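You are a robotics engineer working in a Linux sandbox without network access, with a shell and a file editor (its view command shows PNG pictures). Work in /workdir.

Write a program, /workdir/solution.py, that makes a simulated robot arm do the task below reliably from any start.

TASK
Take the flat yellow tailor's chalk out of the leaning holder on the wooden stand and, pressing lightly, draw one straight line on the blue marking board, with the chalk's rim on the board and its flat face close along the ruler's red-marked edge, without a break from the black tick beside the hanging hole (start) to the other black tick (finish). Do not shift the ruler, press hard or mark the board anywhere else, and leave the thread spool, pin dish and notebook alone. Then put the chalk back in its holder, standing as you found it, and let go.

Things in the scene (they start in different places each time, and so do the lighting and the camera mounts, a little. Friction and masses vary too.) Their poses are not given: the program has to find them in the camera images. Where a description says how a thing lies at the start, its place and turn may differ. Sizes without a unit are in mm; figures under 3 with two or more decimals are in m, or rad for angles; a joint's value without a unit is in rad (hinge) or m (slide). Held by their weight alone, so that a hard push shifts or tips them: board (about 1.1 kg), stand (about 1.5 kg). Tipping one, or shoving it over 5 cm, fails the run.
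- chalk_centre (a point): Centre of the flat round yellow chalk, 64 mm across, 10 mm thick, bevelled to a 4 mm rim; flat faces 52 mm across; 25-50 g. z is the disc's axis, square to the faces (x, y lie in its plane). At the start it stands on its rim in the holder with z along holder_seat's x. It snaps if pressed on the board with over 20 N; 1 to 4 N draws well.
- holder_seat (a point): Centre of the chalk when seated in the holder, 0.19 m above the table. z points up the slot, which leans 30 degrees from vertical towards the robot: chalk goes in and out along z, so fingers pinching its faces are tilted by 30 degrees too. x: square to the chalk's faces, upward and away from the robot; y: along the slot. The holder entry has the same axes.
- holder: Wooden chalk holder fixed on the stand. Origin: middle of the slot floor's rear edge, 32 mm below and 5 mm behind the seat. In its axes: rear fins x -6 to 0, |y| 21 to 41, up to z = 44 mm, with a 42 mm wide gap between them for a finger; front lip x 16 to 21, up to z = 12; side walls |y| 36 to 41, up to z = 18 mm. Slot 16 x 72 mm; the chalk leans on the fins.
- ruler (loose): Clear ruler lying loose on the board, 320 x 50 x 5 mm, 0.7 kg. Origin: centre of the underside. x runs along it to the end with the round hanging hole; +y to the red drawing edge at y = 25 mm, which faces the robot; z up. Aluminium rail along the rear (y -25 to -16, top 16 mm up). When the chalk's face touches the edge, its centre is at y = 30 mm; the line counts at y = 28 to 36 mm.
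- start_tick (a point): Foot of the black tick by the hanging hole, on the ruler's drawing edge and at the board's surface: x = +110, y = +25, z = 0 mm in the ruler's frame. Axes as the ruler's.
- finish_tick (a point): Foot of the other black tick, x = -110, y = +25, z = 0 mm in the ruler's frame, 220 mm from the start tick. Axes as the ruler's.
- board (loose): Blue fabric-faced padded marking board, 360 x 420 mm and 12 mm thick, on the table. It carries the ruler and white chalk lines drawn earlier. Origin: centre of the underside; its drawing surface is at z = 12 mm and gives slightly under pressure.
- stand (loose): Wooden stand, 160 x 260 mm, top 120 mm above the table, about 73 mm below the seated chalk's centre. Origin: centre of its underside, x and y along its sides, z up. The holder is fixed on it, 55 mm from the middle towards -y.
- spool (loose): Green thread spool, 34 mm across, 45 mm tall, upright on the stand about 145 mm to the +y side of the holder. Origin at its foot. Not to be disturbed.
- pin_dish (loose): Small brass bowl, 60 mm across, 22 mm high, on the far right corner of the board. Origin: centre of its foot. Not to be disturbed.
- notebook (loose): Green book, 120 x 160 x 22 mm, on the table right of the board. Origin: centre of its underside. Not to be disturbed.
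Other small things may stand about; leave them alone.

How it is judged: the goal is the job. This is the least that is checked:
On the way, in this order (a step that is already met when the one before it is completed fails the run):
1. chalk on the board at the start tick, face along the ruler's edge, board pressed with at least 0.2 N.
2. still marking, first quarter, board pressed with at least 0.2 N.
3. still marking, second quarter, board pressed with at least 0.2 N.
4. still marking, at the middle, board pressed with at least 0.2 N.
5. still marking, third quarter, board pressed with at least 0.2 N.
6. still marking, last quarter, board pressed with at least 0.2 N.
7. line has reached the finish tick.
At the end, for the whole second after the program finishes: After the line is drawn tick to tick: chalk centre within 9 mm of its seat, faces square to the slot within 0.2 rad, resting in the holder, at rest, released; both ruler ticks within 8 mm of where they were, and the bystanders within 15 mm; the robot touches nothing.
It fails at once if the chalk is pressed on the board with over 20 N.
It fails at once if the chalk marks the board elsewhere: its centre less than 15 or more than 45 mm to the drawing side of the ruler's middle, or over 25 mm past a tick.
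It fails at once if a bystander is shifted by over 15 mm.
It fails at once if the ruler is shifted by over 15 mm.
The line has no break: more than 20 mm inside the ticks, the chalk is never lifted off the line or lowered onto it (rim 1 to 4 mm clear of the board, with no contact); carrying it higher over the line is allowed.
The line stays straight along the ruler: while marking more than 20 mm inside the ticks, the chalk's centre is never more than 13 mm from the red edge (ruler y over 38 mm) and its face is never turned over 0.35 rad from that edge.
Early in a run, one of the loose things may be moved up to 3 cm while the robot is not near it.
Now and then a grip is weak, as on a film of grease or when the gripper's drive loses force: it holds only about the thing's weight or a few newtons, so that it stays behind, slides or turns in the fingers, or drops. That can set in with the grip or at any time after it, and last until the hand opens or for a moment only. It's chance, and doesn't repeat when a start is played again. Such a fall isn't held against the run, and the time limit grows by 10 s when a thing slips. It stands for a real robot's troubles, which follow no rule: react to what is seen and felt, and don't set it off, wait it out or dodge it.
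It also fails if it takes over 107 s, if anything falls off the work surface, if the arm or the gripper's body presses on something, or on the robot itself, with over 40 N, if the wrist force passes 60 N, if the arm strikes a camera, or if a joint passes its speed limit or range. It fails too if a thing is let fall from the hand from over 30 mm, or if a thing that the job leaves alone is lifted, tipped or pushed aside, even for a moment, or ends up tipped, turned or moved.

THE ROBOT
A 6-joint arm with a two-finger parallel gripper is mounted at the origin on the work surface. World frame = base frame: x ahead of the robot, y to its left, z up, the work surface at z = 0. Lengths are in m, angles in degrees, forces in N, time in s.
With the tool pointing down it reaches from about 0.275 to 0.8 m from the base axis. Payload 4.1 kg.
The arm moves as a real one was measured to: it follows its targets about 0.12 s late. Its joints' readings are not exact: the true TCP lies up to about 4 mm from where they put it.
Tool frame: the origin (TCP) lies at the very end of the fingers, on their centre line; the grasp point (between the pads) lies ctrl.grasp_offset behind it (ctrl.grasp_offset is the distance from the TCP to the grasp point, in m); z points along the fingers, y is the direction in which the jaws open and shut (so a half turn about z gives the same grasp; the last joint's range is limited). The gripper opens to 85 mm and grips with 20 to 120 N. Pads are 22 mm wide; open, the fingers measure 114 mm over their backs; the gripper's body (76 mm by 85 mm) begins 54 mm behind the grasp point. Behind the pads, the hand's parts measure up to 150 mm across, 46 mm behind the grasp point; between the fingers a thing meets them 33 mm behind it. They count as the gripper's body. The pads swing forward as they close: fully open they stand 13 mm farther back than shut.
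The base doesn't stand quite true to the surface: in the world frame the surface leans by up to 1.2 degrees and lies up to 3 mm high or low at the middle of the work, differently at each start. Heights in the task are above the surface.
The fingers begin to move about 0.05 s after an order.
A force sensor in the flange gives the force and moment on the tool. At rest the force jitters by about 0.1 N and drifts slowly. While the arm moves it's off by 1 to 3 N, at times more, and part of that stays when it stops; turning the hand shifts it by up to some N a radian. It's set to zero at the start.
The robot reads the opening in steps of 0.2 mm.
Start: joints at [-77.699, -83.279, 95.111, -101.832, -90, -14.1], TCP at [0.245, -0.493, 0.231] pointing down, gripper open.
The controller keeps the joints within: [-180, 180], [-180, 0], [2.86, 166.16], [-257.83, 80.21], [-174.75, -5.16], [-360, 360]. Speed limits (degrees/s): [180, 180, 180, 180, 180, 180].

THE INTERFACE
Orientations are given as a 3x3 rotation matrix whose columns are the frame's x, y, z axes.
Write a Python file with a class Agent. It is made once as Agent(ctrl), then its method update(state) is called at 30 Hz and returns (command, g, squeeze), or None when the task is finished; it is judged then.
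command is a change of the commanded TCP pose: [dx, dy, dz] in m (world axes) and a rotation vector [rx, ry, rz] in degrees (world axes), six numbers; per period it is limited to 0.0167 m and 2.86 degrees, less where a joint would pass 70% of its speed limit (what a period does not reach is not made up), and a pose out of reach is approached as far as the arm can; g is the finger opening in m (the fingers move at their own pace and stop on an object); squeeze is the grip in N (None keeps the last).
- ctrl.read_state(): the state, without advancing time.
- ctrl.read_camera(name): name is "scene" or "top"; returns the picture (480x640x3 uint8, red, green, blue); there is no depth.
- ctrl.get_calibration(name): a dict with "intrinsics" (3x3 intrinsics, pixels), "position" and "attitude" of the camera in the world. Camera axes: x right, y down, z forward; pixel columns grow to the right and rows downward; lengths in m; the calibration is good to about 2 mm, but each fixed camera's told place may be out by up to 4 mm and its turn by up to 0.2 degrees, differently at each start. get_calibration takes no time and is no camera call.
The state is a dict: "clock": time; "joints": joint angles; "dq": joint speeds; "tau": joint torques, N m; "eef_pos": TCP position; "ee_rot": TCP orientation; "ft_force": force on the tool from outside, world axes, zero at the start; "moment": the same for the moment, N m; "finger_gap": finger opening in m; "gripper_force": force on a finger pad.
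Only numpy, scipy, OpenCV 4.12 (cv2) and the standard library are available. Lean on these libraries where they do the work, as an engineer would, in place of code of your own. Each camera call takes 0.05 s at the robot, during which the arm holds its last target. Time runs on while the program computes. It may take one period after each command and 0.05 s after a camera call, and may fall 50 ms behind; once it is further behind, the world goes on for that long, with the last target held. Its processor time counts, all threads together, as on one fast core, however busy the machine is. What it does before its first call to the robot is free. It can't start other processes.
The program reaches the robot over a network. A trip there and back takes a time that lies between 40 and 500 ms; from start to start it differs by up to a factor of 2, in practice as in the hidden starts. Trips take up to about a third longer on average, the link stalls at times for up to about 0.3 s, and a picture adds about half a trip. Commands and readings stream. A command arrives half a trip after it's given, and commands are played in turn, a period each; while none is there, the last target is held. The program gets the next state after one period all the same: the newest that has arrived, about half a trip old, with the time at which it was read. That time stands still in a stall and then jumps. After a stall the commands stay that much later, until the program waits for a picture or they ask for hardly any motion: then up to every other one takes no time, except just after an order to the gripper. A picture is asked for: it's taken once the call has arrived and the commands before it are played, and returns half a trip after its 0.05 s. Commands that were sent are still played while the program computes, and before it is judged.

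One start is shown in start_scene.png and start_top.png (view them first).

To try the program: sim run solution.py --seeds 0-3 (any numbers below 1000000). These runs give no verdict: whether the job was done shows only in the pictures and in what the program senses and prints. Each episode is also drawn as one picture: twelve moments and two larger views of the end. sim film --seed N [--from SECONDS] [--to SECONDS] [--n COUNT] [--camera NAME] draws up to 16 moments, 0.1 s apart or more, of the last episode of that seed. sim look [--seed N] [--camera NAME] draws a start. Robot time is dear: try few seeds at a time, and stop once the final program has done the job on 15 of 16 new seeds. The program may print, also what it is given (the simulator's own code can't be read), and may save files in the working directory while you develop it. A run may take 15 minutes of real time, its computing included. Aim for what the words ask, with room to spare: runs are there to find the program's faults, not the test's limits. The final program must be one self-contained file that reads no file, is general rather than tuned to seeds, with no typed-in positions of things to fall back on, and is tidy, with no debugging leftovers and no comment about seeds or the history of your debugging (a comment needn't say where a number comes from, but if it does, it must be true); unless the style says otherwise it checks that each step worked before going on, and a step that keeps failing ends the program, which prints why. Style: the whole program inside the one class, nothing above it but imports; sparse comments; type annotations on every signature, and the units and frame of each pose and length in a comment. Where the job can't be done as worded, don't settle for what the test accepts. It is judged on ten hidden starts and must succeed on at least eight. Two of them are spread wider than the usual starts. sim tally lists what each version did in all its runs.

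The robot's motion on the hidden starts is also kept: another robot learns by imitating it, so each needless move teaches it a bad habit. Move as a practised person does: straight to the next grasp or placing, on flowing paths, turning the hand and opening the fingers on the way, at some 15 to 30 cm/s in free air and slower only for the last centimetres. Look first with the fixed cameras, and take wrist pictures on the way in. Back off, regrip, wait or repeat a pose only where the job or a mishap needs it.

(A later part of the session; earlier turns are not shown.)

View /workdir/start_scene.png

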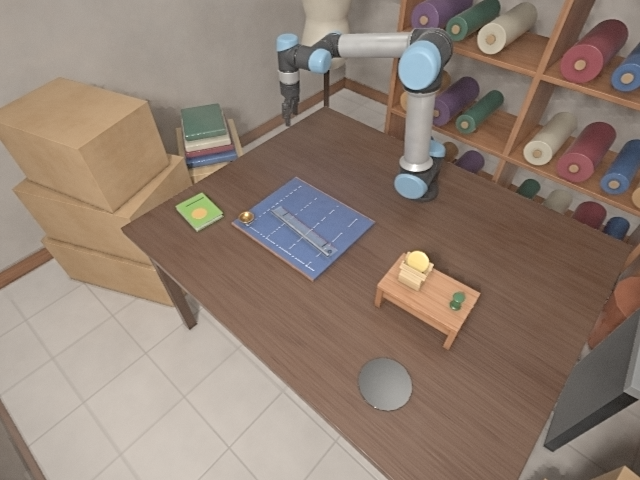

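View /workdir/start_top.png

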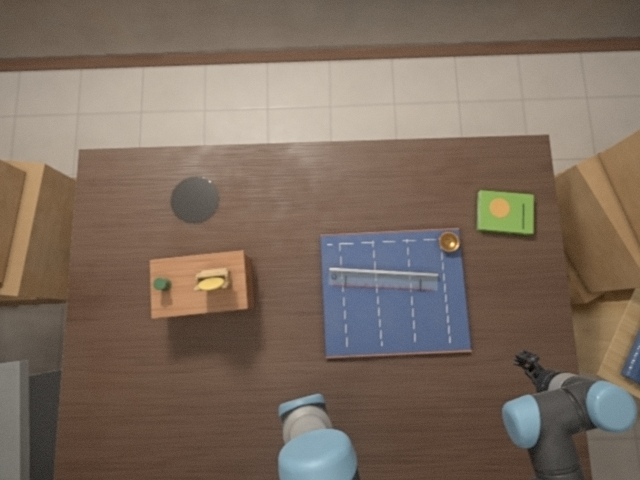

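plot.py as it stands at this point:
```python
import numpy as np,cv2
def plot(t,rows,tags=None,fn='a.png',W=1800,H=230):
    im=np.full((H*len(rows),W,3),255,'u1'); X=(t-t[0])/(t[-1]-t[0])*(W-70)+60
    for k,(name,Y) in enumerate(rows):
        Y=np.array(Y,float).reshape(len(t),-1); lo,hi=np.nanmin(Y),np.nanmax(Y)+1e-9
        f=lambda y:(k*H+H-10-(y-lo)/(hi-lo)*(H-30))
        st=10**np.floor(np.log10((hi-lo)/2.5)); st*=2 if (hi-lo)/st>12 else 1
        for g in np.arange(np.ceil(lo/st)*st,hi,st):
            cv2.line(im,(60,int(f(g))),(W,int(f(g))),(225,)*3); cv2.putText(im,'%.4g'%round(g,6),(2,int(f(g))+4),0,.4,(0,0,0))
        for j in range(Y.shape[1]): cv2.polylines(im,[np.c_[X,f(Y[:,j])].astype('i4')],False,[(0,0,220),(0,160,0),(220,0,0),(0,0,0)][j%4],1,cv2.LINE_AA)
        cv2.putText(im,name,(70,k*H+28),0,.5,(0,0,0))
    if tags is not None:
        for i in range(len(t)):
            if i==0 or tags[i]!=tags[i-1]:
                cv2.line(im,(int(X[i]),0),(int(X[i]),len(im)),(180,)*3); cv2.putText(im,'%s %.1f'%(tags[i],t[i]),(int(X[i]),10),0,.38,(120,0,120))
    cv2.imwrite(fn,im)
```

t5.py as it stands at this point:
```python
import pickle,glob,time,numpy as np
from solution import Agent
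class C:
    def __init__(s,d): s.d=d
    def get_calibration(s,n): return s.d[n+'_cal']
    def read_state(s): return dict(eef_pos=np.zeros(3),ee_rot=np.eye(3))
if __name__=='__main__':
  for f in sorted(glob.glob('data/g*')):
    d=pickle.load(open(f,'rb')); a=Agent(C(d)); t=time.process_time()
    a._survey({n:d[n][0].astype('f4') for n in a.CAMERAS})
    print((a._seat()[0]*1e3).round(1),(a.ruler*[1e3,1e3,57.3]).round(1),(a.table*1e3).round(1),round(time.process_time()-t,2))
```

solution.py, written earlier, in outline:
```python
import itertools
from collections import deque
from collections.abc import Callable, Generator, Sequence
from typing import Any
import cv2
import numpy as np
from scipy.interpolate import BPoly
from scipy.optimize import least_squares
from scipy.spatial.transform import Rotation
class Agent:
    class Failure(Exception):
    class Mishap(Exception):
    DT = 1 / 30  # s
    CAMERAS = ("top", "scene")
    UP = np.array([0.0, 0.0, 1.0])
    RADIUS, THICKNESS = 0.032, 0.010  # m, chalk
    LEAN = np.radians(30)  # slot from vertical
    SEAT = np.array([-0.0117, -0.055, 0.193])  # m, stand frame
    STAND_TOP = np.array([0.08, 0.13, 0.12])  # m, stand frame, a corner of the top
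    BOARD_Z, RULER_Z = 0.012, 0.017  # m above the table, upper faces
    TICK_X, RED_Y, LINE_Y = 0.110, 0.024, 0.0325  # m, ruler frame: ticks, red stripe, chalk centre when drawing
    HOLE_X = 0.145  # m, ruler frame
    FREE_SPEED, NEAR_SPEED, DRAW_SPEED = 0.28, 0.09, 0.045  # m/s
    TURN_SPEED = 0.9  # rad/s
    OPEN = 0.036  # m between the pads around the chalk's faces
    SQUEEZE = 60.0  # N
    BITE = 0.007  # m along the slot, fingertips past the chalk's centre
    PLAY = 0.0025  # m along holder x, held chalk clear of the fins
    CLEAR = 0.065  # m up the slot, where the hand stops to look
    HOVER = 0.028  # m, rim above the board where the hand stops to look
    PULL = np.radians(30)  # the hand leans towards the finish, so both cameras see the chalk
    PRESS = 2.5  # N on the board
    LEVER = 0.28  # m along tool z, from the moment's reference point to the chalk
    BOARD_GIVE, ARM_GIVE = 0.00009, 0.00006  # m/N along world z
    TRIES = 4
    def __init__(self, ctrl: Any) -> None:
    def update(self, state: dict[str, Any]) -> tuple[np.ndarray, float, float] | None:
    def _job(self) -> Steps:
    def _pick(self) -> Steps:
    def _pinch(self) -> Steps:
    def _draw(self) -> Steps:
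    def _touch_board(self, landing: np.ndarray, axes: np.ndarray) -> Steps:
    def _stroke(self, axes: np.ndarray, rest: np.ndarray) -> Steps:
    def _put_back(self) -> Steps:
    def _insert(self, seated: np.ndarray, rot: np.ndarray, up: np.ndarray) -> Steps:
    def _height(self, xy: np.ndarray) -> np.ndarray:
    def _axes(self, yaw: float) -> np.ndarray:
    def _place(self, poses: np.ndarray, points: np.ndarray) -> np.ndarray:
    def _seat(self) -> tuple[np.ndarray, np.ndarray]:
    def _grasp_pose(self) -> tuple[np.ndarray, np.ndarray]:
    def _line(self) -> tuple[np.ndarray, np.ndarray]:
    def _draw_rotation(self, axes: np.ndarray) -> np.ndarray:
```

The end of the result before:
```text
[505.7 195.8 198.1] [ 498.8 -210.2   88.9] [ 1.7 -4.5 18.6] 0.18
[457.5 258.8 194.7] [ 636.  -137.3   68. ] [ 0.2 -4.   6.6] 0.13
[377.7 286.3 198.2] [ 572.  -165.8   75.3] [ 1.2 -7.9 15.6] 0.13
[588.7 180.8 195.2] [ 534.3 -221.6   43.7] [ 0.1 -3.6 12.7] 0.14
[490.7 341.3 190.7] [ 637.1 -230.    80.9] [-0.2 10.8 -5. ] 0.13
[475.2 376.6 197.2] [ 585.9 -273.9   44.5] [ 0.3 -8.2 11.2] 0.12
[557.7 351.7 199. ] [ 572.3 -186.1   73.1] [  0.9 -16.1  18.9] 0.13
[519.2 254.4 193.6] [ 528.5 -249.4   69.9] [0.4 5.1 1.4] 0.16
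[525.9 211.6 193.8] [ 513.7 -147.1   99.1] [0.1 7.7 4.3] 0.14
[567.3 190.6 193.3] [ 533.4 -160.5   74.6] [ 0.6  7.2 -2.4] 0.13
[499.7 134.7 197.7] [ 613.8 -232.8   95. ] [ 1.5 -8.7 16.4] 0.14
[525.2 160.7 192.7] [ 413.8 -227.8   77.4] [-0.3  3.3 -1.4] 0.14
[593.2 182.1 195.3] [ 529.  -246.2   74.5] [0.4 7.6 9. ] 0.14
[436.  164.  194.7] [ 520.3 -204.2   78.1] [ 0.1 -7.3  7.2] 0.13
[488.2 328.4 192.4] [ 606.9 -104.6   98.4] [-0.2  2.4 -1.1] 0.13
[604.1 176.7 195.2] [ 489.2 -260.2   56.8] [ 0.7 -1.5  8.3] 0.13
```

```bash
cd /workdir; mk(){ cat solution.py dev_tail.py > dev.py; sed 's/PROBE=False/PROBE=True/' dev.py > probe.py; }; mk; sim run probe.py --seeds 0-2
```

```text
seed 0: ran (41.0 s, 0.15 s of it while the program computed)
  peaks (forces smoothed over 0.04 s; joint_speed as a share of its limit): {'wrist_N': 9.54, 'joint_speed': 0.41}
  printed:
    id 627790
    survey t=0.6 seat [506. 196. 198.] yaw -14.6 ruler [ 498.8 -210.2   88.8] table [ 1.7 -4.1 18.4]
    survey t=4.7 seat [506.  196.1 198.2] yaw -14.3 ruler [ 498.8 -209.4   88.6] table [ 1.7 -3.8 18.8]
    pinch shift -1.2 peak 0.3 N end 0.0
    touch err -4.7 mm, 6.3 s
    p0 y = 30.9
    stroke 6.6 s  N(M) 2.5..3.5 mean 2.8  Fz 2.1..3.6 mean 2.9 side -0.1..0.1 slope -0.0107 seen -0.0187
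    p1 y = 33.3
    insert err 0.8 side peak 0.7
    Done: line drawn, chalk back in its holder.
seed 1: ran (33.83 s, 0.23 s of it while the program computed)
  peaks (forces smoothed over 0.04 s; joint_speed as a share of its limit): {'wrist_N': 18.41, 'joint_speed': 0.35}
  printed:
    id 121497
    survey t=0.6 seat [457.5 258.7 194.9] yaw 1.2 ruler [ 635.9 -137.3   68.1] table [ 0.3 -5.   6.8]
    survey t=5.1 seat [457.4 258.8 194.5] yaw 1.0 ruler [ 635.5 -137.5   68.1] table [ 0.2 -4.3  5.7]
    pinch shift -0.6 peak 0.2 N end 0.1
    touch err 10.4 mm, 0.2 s
    p0 y = 29.6
    stroke 6.5 s  N(M) 2.1..2.6 mean 2.3  Fz 0.9..15.6 mean 1.5 side -0.1..-0.0 slope 0.0128 seen -0.0037
    p1 y = 31.0
    insert err 2.7 side peak 0.6
    Done: line drawn, chalk back in its holder.
seed 2: ran (38.43 s, 0.19 s of it while the program computed)
  peaks (forces smoothed over 0.04 s; joint_speed as a share of its limit): {'wrist_N': 56.43, 'joint_speed': 0.34}
  printed:
    id 490251
    survey t=0.7 seat [557.7 351.8 199. ] yaw -10.2 ruler [ 572.5 -186.    73. ] table [  0.9 -15.5  19. ]
    survey t=5.5 seat [557.7 351.7 198.8] yaw -10.7 ruler [ 572.4 -186.1   73. ] table [  0.9 -15.3  18.2]
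    pinch shift -3.5 peak 0.2 N end 0.0
    touch err 14.7 mm, 0.1 s
    p0 y = 31.6
    stroke 6.7 s  N(M) -0.1..4.0 mean 2.3  Fz -0.5..56.1 mean 2.4 side -0.0..0.1 slope -0.0006 seen -0.0130
    p1 y = 34.1
    insert err -0.5 side peak 0.7
    Done: line drawn, chalk back in its holder.
seed 0 drawn, picture: /workdir/pics/film_20_0.png
seed 1 drawn, picture: /workdir/pics/film_20_1.png
seed 2 drawn, picture: /workdir/pics/film_20_2.png
3 run
```

```bash
cd /workdir; cat > pl.py <<'E'
import pickle,sys,glob;from plot import *
d=pickle.load(open(sorted(glob.glob('runs/%s*'%sys.argv[1]))[-1],'rb'));L=d['log']
if len(sys.argv)>2: L=[l for l in L if float(sys.argv[2])<=l['clock']<=float(sys.argv[3])]
A=lambda k:np.array([l[k] for l in L])
plot(A('clock'),[('F',A('ft_force')),('M',A('moment')),('z',np.c_[A('eef_pos')[:,2],A('cmd')[:,2]]*1e3),('speed',np.r_[0,np.linalg.norm(np.diff(A('cmd'),axis=0),axis=1)*30]),('gap,gf',np.c_[A('finger_gap')*1e3,A('gripper_force'),A('g')*1e3])],A('tag'),'a.png')
E
python3 pl.py 490251 11 26
cat > t6.py <<'E'
import pickle,glob,numpy as np,cv2
from solution import Agent
from t5 import C
def load(f):
    d=pickle.load(open(f,'rb')); a=Agent(C({n+'_cal':dict(zip(('intrinsics','position','attitude'),d['told'][n])) for n in d['told']})); return d,a
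def fl(p): return {n:i.astype('f4') for n,i in p['im'].items()}
def outline(a,n,c,axis):
    t=np.linspace(0,6.283,72); ring=np.c_[np.cos(t),np.sin(t)]@np.linalg.svd(axis[None])[2][1:]
    b=np.vstack([r*ring+s*h*axis for r,h in((.032,.002),(.026,.005)) for s in(-1,1)])
    return cv2.convexHull(a._project(a.cams[n],c+b).astype('f4'))[:,0]
def show(a,n,im,c,axis,h=18,s=10):
    u,v=a._project(a.cams[n],c).astype(int); o=cv2.resize(im[v-h:v+h,u-h:u+h,::-1],None,fx=s,fy=s,interpolation=cv2.INTER_CUBIC)
    for q in outline(a,n,c,axis)[::3]: cv2.circle(o,tuple(np.round((q-[u-h,v-h]+.5)*s-.5).astype(int)),1,(0,0,255),-1)
    return o
if __name__=='__main__':
  T=[]
  for f in sorted(glob.glob('runs/*')):
    d,a=load(f); P=d['pics']; a._survey(fl(P[1])); p=P[2]; R=p['st']['ee_rot']; tcp=p['st']['eef_pos']
    c=a._see_chalk(fl(p),tcp-.007*R[:,2],R[:,1],-R[:,2]); print(f,(c-tcp)@R*1e3)
    s,ax=a._seat()
    T.append(np.hstack([show(a,n,p['im'][n],c,R[:,1]) for n in a.CAMERAS]+[show(a,n,P[0]['im'][n],s,ax[:,0]) for n in a.CAMERAS]))
  cv2.imwrite('b.png',np.vstack(T))
E
python3 t6.py
```

View /workdir/a.png

View /workdir/b.png

```text
runs/121497_215221.pkl [-10.34804729   2.02942571 -16.19375825]
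runs/490251_215225.pkl [-19.57565907  -3.47908086 -12.12896342]
runs/627790_215226.pkl [ 1.39412269  0.64050193 -2.22196609]
```

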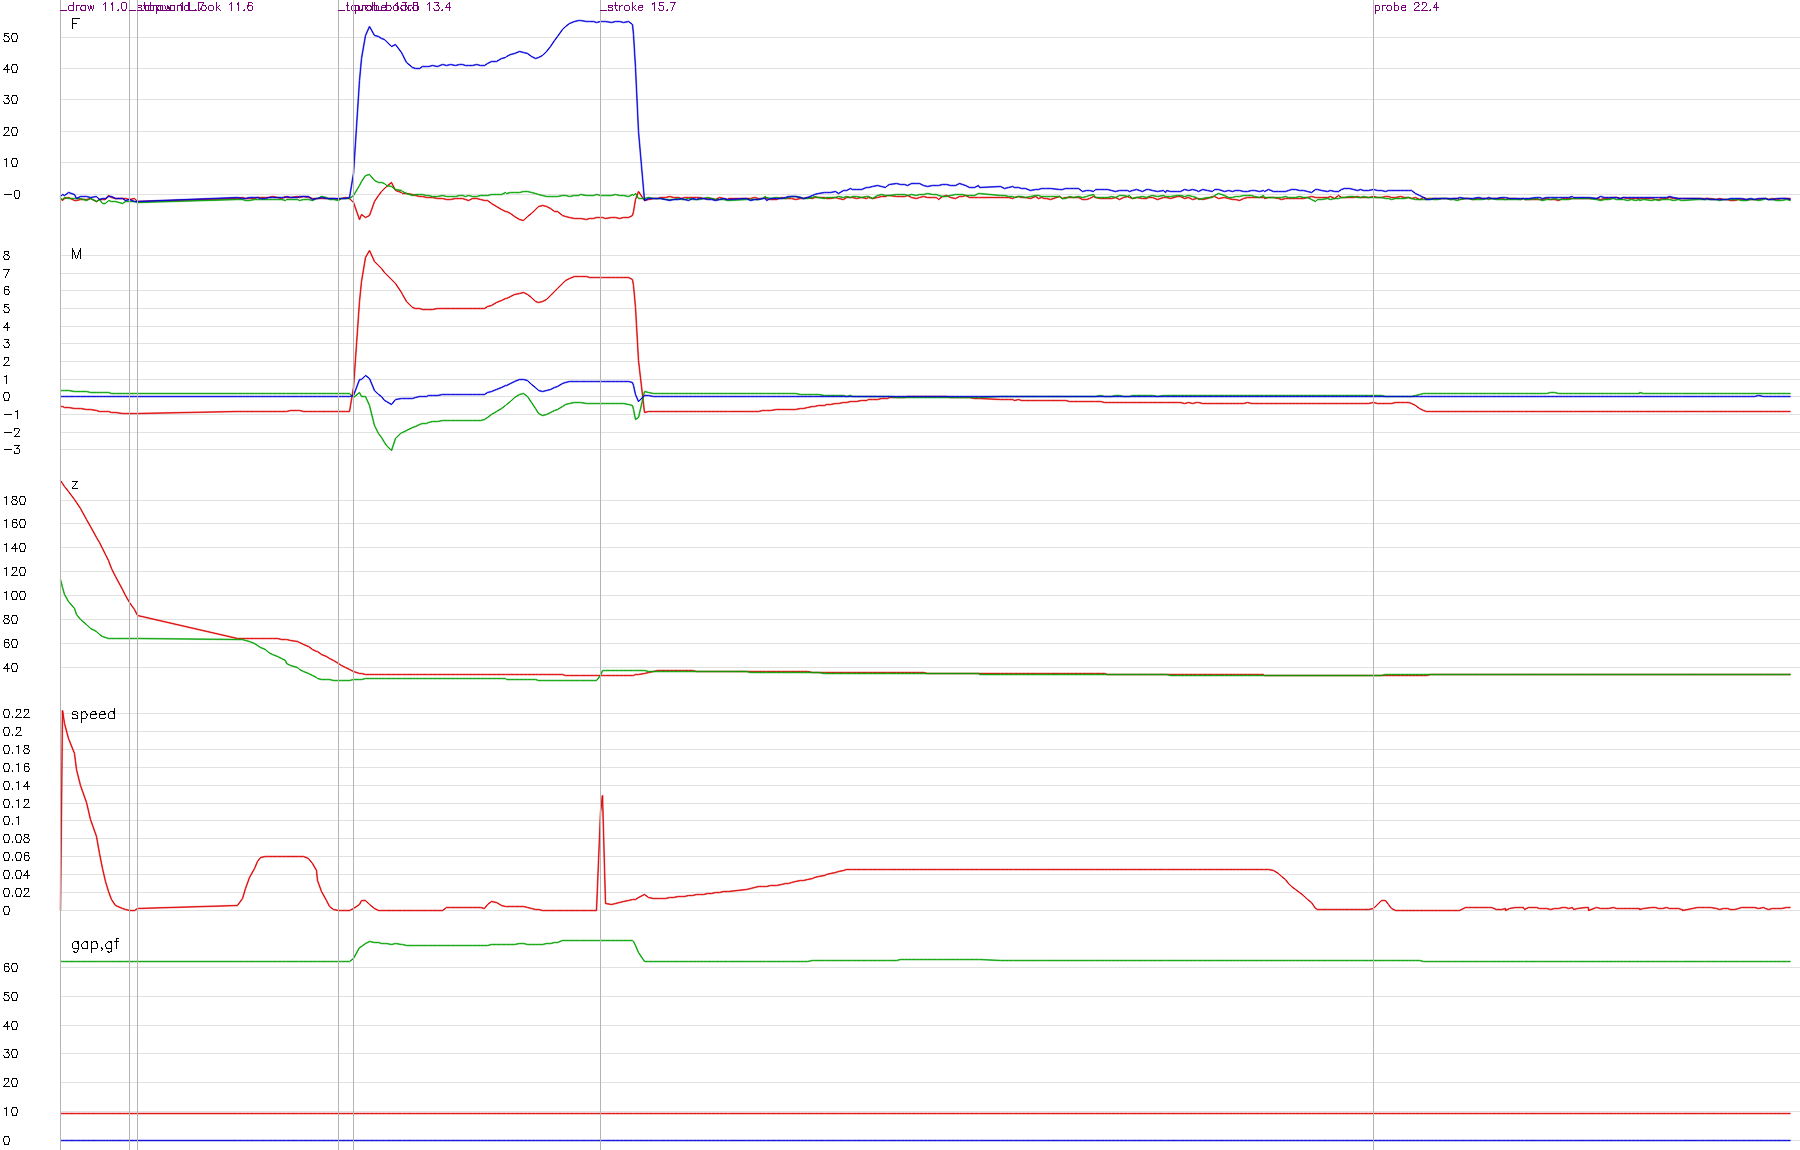

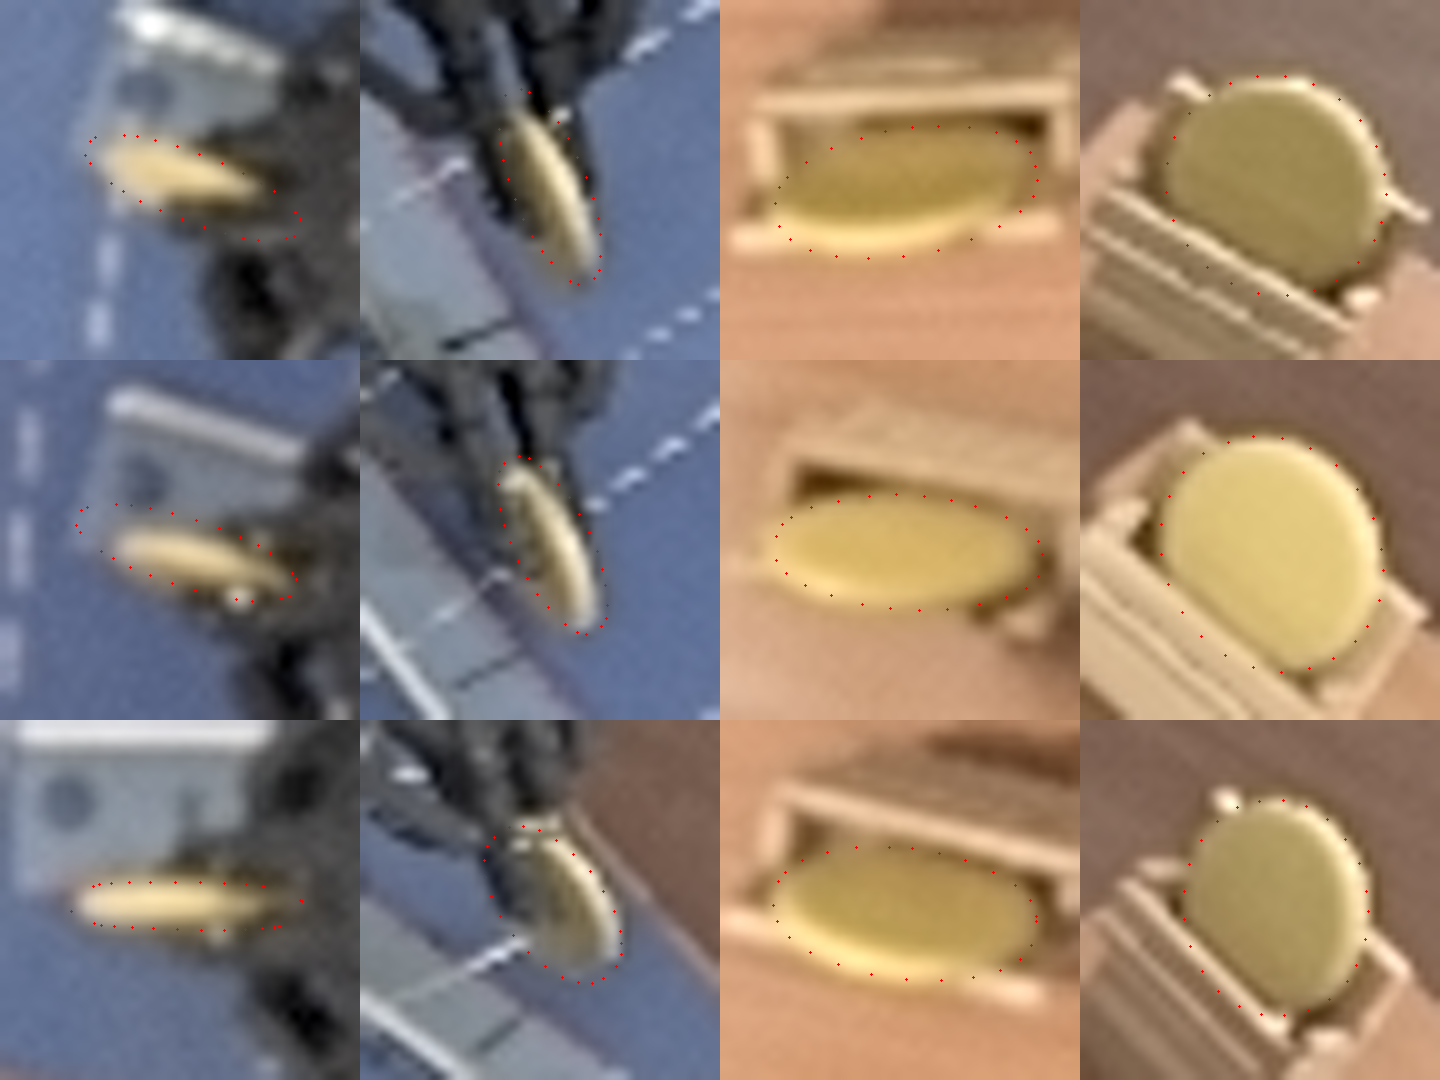

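```bash
cd /workdir; cat > t7.py <<'E'
import pickle,glob,numpy as np,cv2
from solution import Agent
from t5 import C
from t6 import *
from scipy.optimize import least_squares
out=[];bow=[]
for f in sorted(glob.glob('data/g*')):
    d=pickle.load(open(f,'rb')); a=Agent(C(d)); ims={n:d[n][0].astype('f4') for n in a.CAMERAS}
    c=a._rough_chalk(ims); st=a._fit_stand(ims['top'],np.r_[c[:2]-a.SEAT[:2],0],(7,5,16)); a.stand=st
    row=[]
    for n in a.CAMERAS:
        offs=np.arange(-.016,.0161,.0005)
        for o in ([-1,0,0],[1,0,0],[0,-1,0],[0,1,0]):
            o=np.array(o,float); e=(o+np.cross(a.UP,o)*np.linspace(-.85,.85,30)[:,None]+a.UP)*a.STAND_TOP
            pr=np.array([a._sample(ims[n],a._project(a.cams[n],a._place(st,e+k*o))[None])[0,:,0].mean() for k in offs])
            g=-np.gradient(pr); i=g.argmax(); row.append(offs[i]*1e3)
    s,ax=a._seat(); px=[a._fit_chalk(n,ims[n],s,ax[:,0],-ax[:,2]) for n in a.CAMERAS]
    row+=list((a._triangulate(px)-s)@a._axes(st[2])*1e3); out.append(row); print(np.round(row,1))
print(np.mean(out,0).round(1),np.std(out,0).round(1))
T=[]
for f in sorted(glob.glob('runs/*')):
    d,a=load(f);p=d['pics'][2];r=[]
    for n in a.CAMERAS:
        u,v=a._project(a.cams[n],p['st']['eef_pos']).astype(int)
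        for im in (p['im'][n],):
            o=im[v-20:v+20,u-20:u+20].astype('f4'); 
            for ch in (o@[.3,.59,.11],128+(o@[.5,.5,-1])*1.4): r.append(cv2.resize(np.clip(ch,0,255).astype('u1'),None,fx=9,fy=9,interpolation=cv2.INTER_NEAREST))
    T.append(np.hstack(r))
cv2.imwrite('a.png',np.vstack(T))
E
python3 t7.py
```

View /workdir/a.png

```text
[  0.    1.    1.5   1.5  16.  -12.5   9.   -8.   -2.9  -5.7  19.7]
[ 0.   0.5  1.   0.5 -4.5  7.   7.  -8.5  3.4 -2.2  5.1]
[ 0.   0.5  1.5  1.   8.  -4.5  8.   9.5  1.5 -3.4 14.5]
[ 1.   0.5 10.   1.  -0.5  0.5  0.5 -1.5 -1.  -0.3  2.6]
[-0.5 -0.5  0.   0.5 -8.5  5.  -2.   0.  -0.9  1.3 -2.4]
[ 0.5  0.5  1.5  1.5  5.  -2.  -1.5  2.   0.2  0.9  6.8]
[ 0.   0.5  2.   2.  10.5 -9.  -0.5 12.5 -2.2 -0.7 11.5]
[ 0.   0.  -0.5 -0.5  5.5 -4.5 -3.5  3.  -1.7  4.3  6.3]
[ 0.5  0.5  1.   1.  -1.   2.5  1.  -2.   1.   0.7  3.9]
[ 0.5  0.5  0.5  0.5  7.  -6.5  4.5 -3.5 -0.6 -0.1 12.1]
[ 0.5  1.   1.5  1.  10.5 12.5  0.   0.5 -3.9 -1.4 13.1]
[ 0.5  0.5  1.5  0.  -8.5  6.5 16.   1.5  1.   0.9 -2.6]
[ 0.5 -0.5  0.   0.  -2.   0.  -3.5  2.  -2.1  1.6  2.6]
[ 0.5  1.  11.5  0.5 -5.5  5.5 -2.   2.   0.3 -1.3 -0.8]
[-0.5  0.  -1.  -1.  -8.   6.5 -4.5  2.5 -0.1  3.1 -1.7]
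[ 0.   0.   1.   0.5  8.5 -7.   1.5  5.5 -1.4 -1.3 12.3]
[ 0.2  0.4  2.1  0.6  2.   0.   1.9  1.1 -0.6 -0.2  6.4] [0.4 0.5 3.4 0.7 7.6 6.7 5.4 5.3 1.8 2.3 6.6]
```

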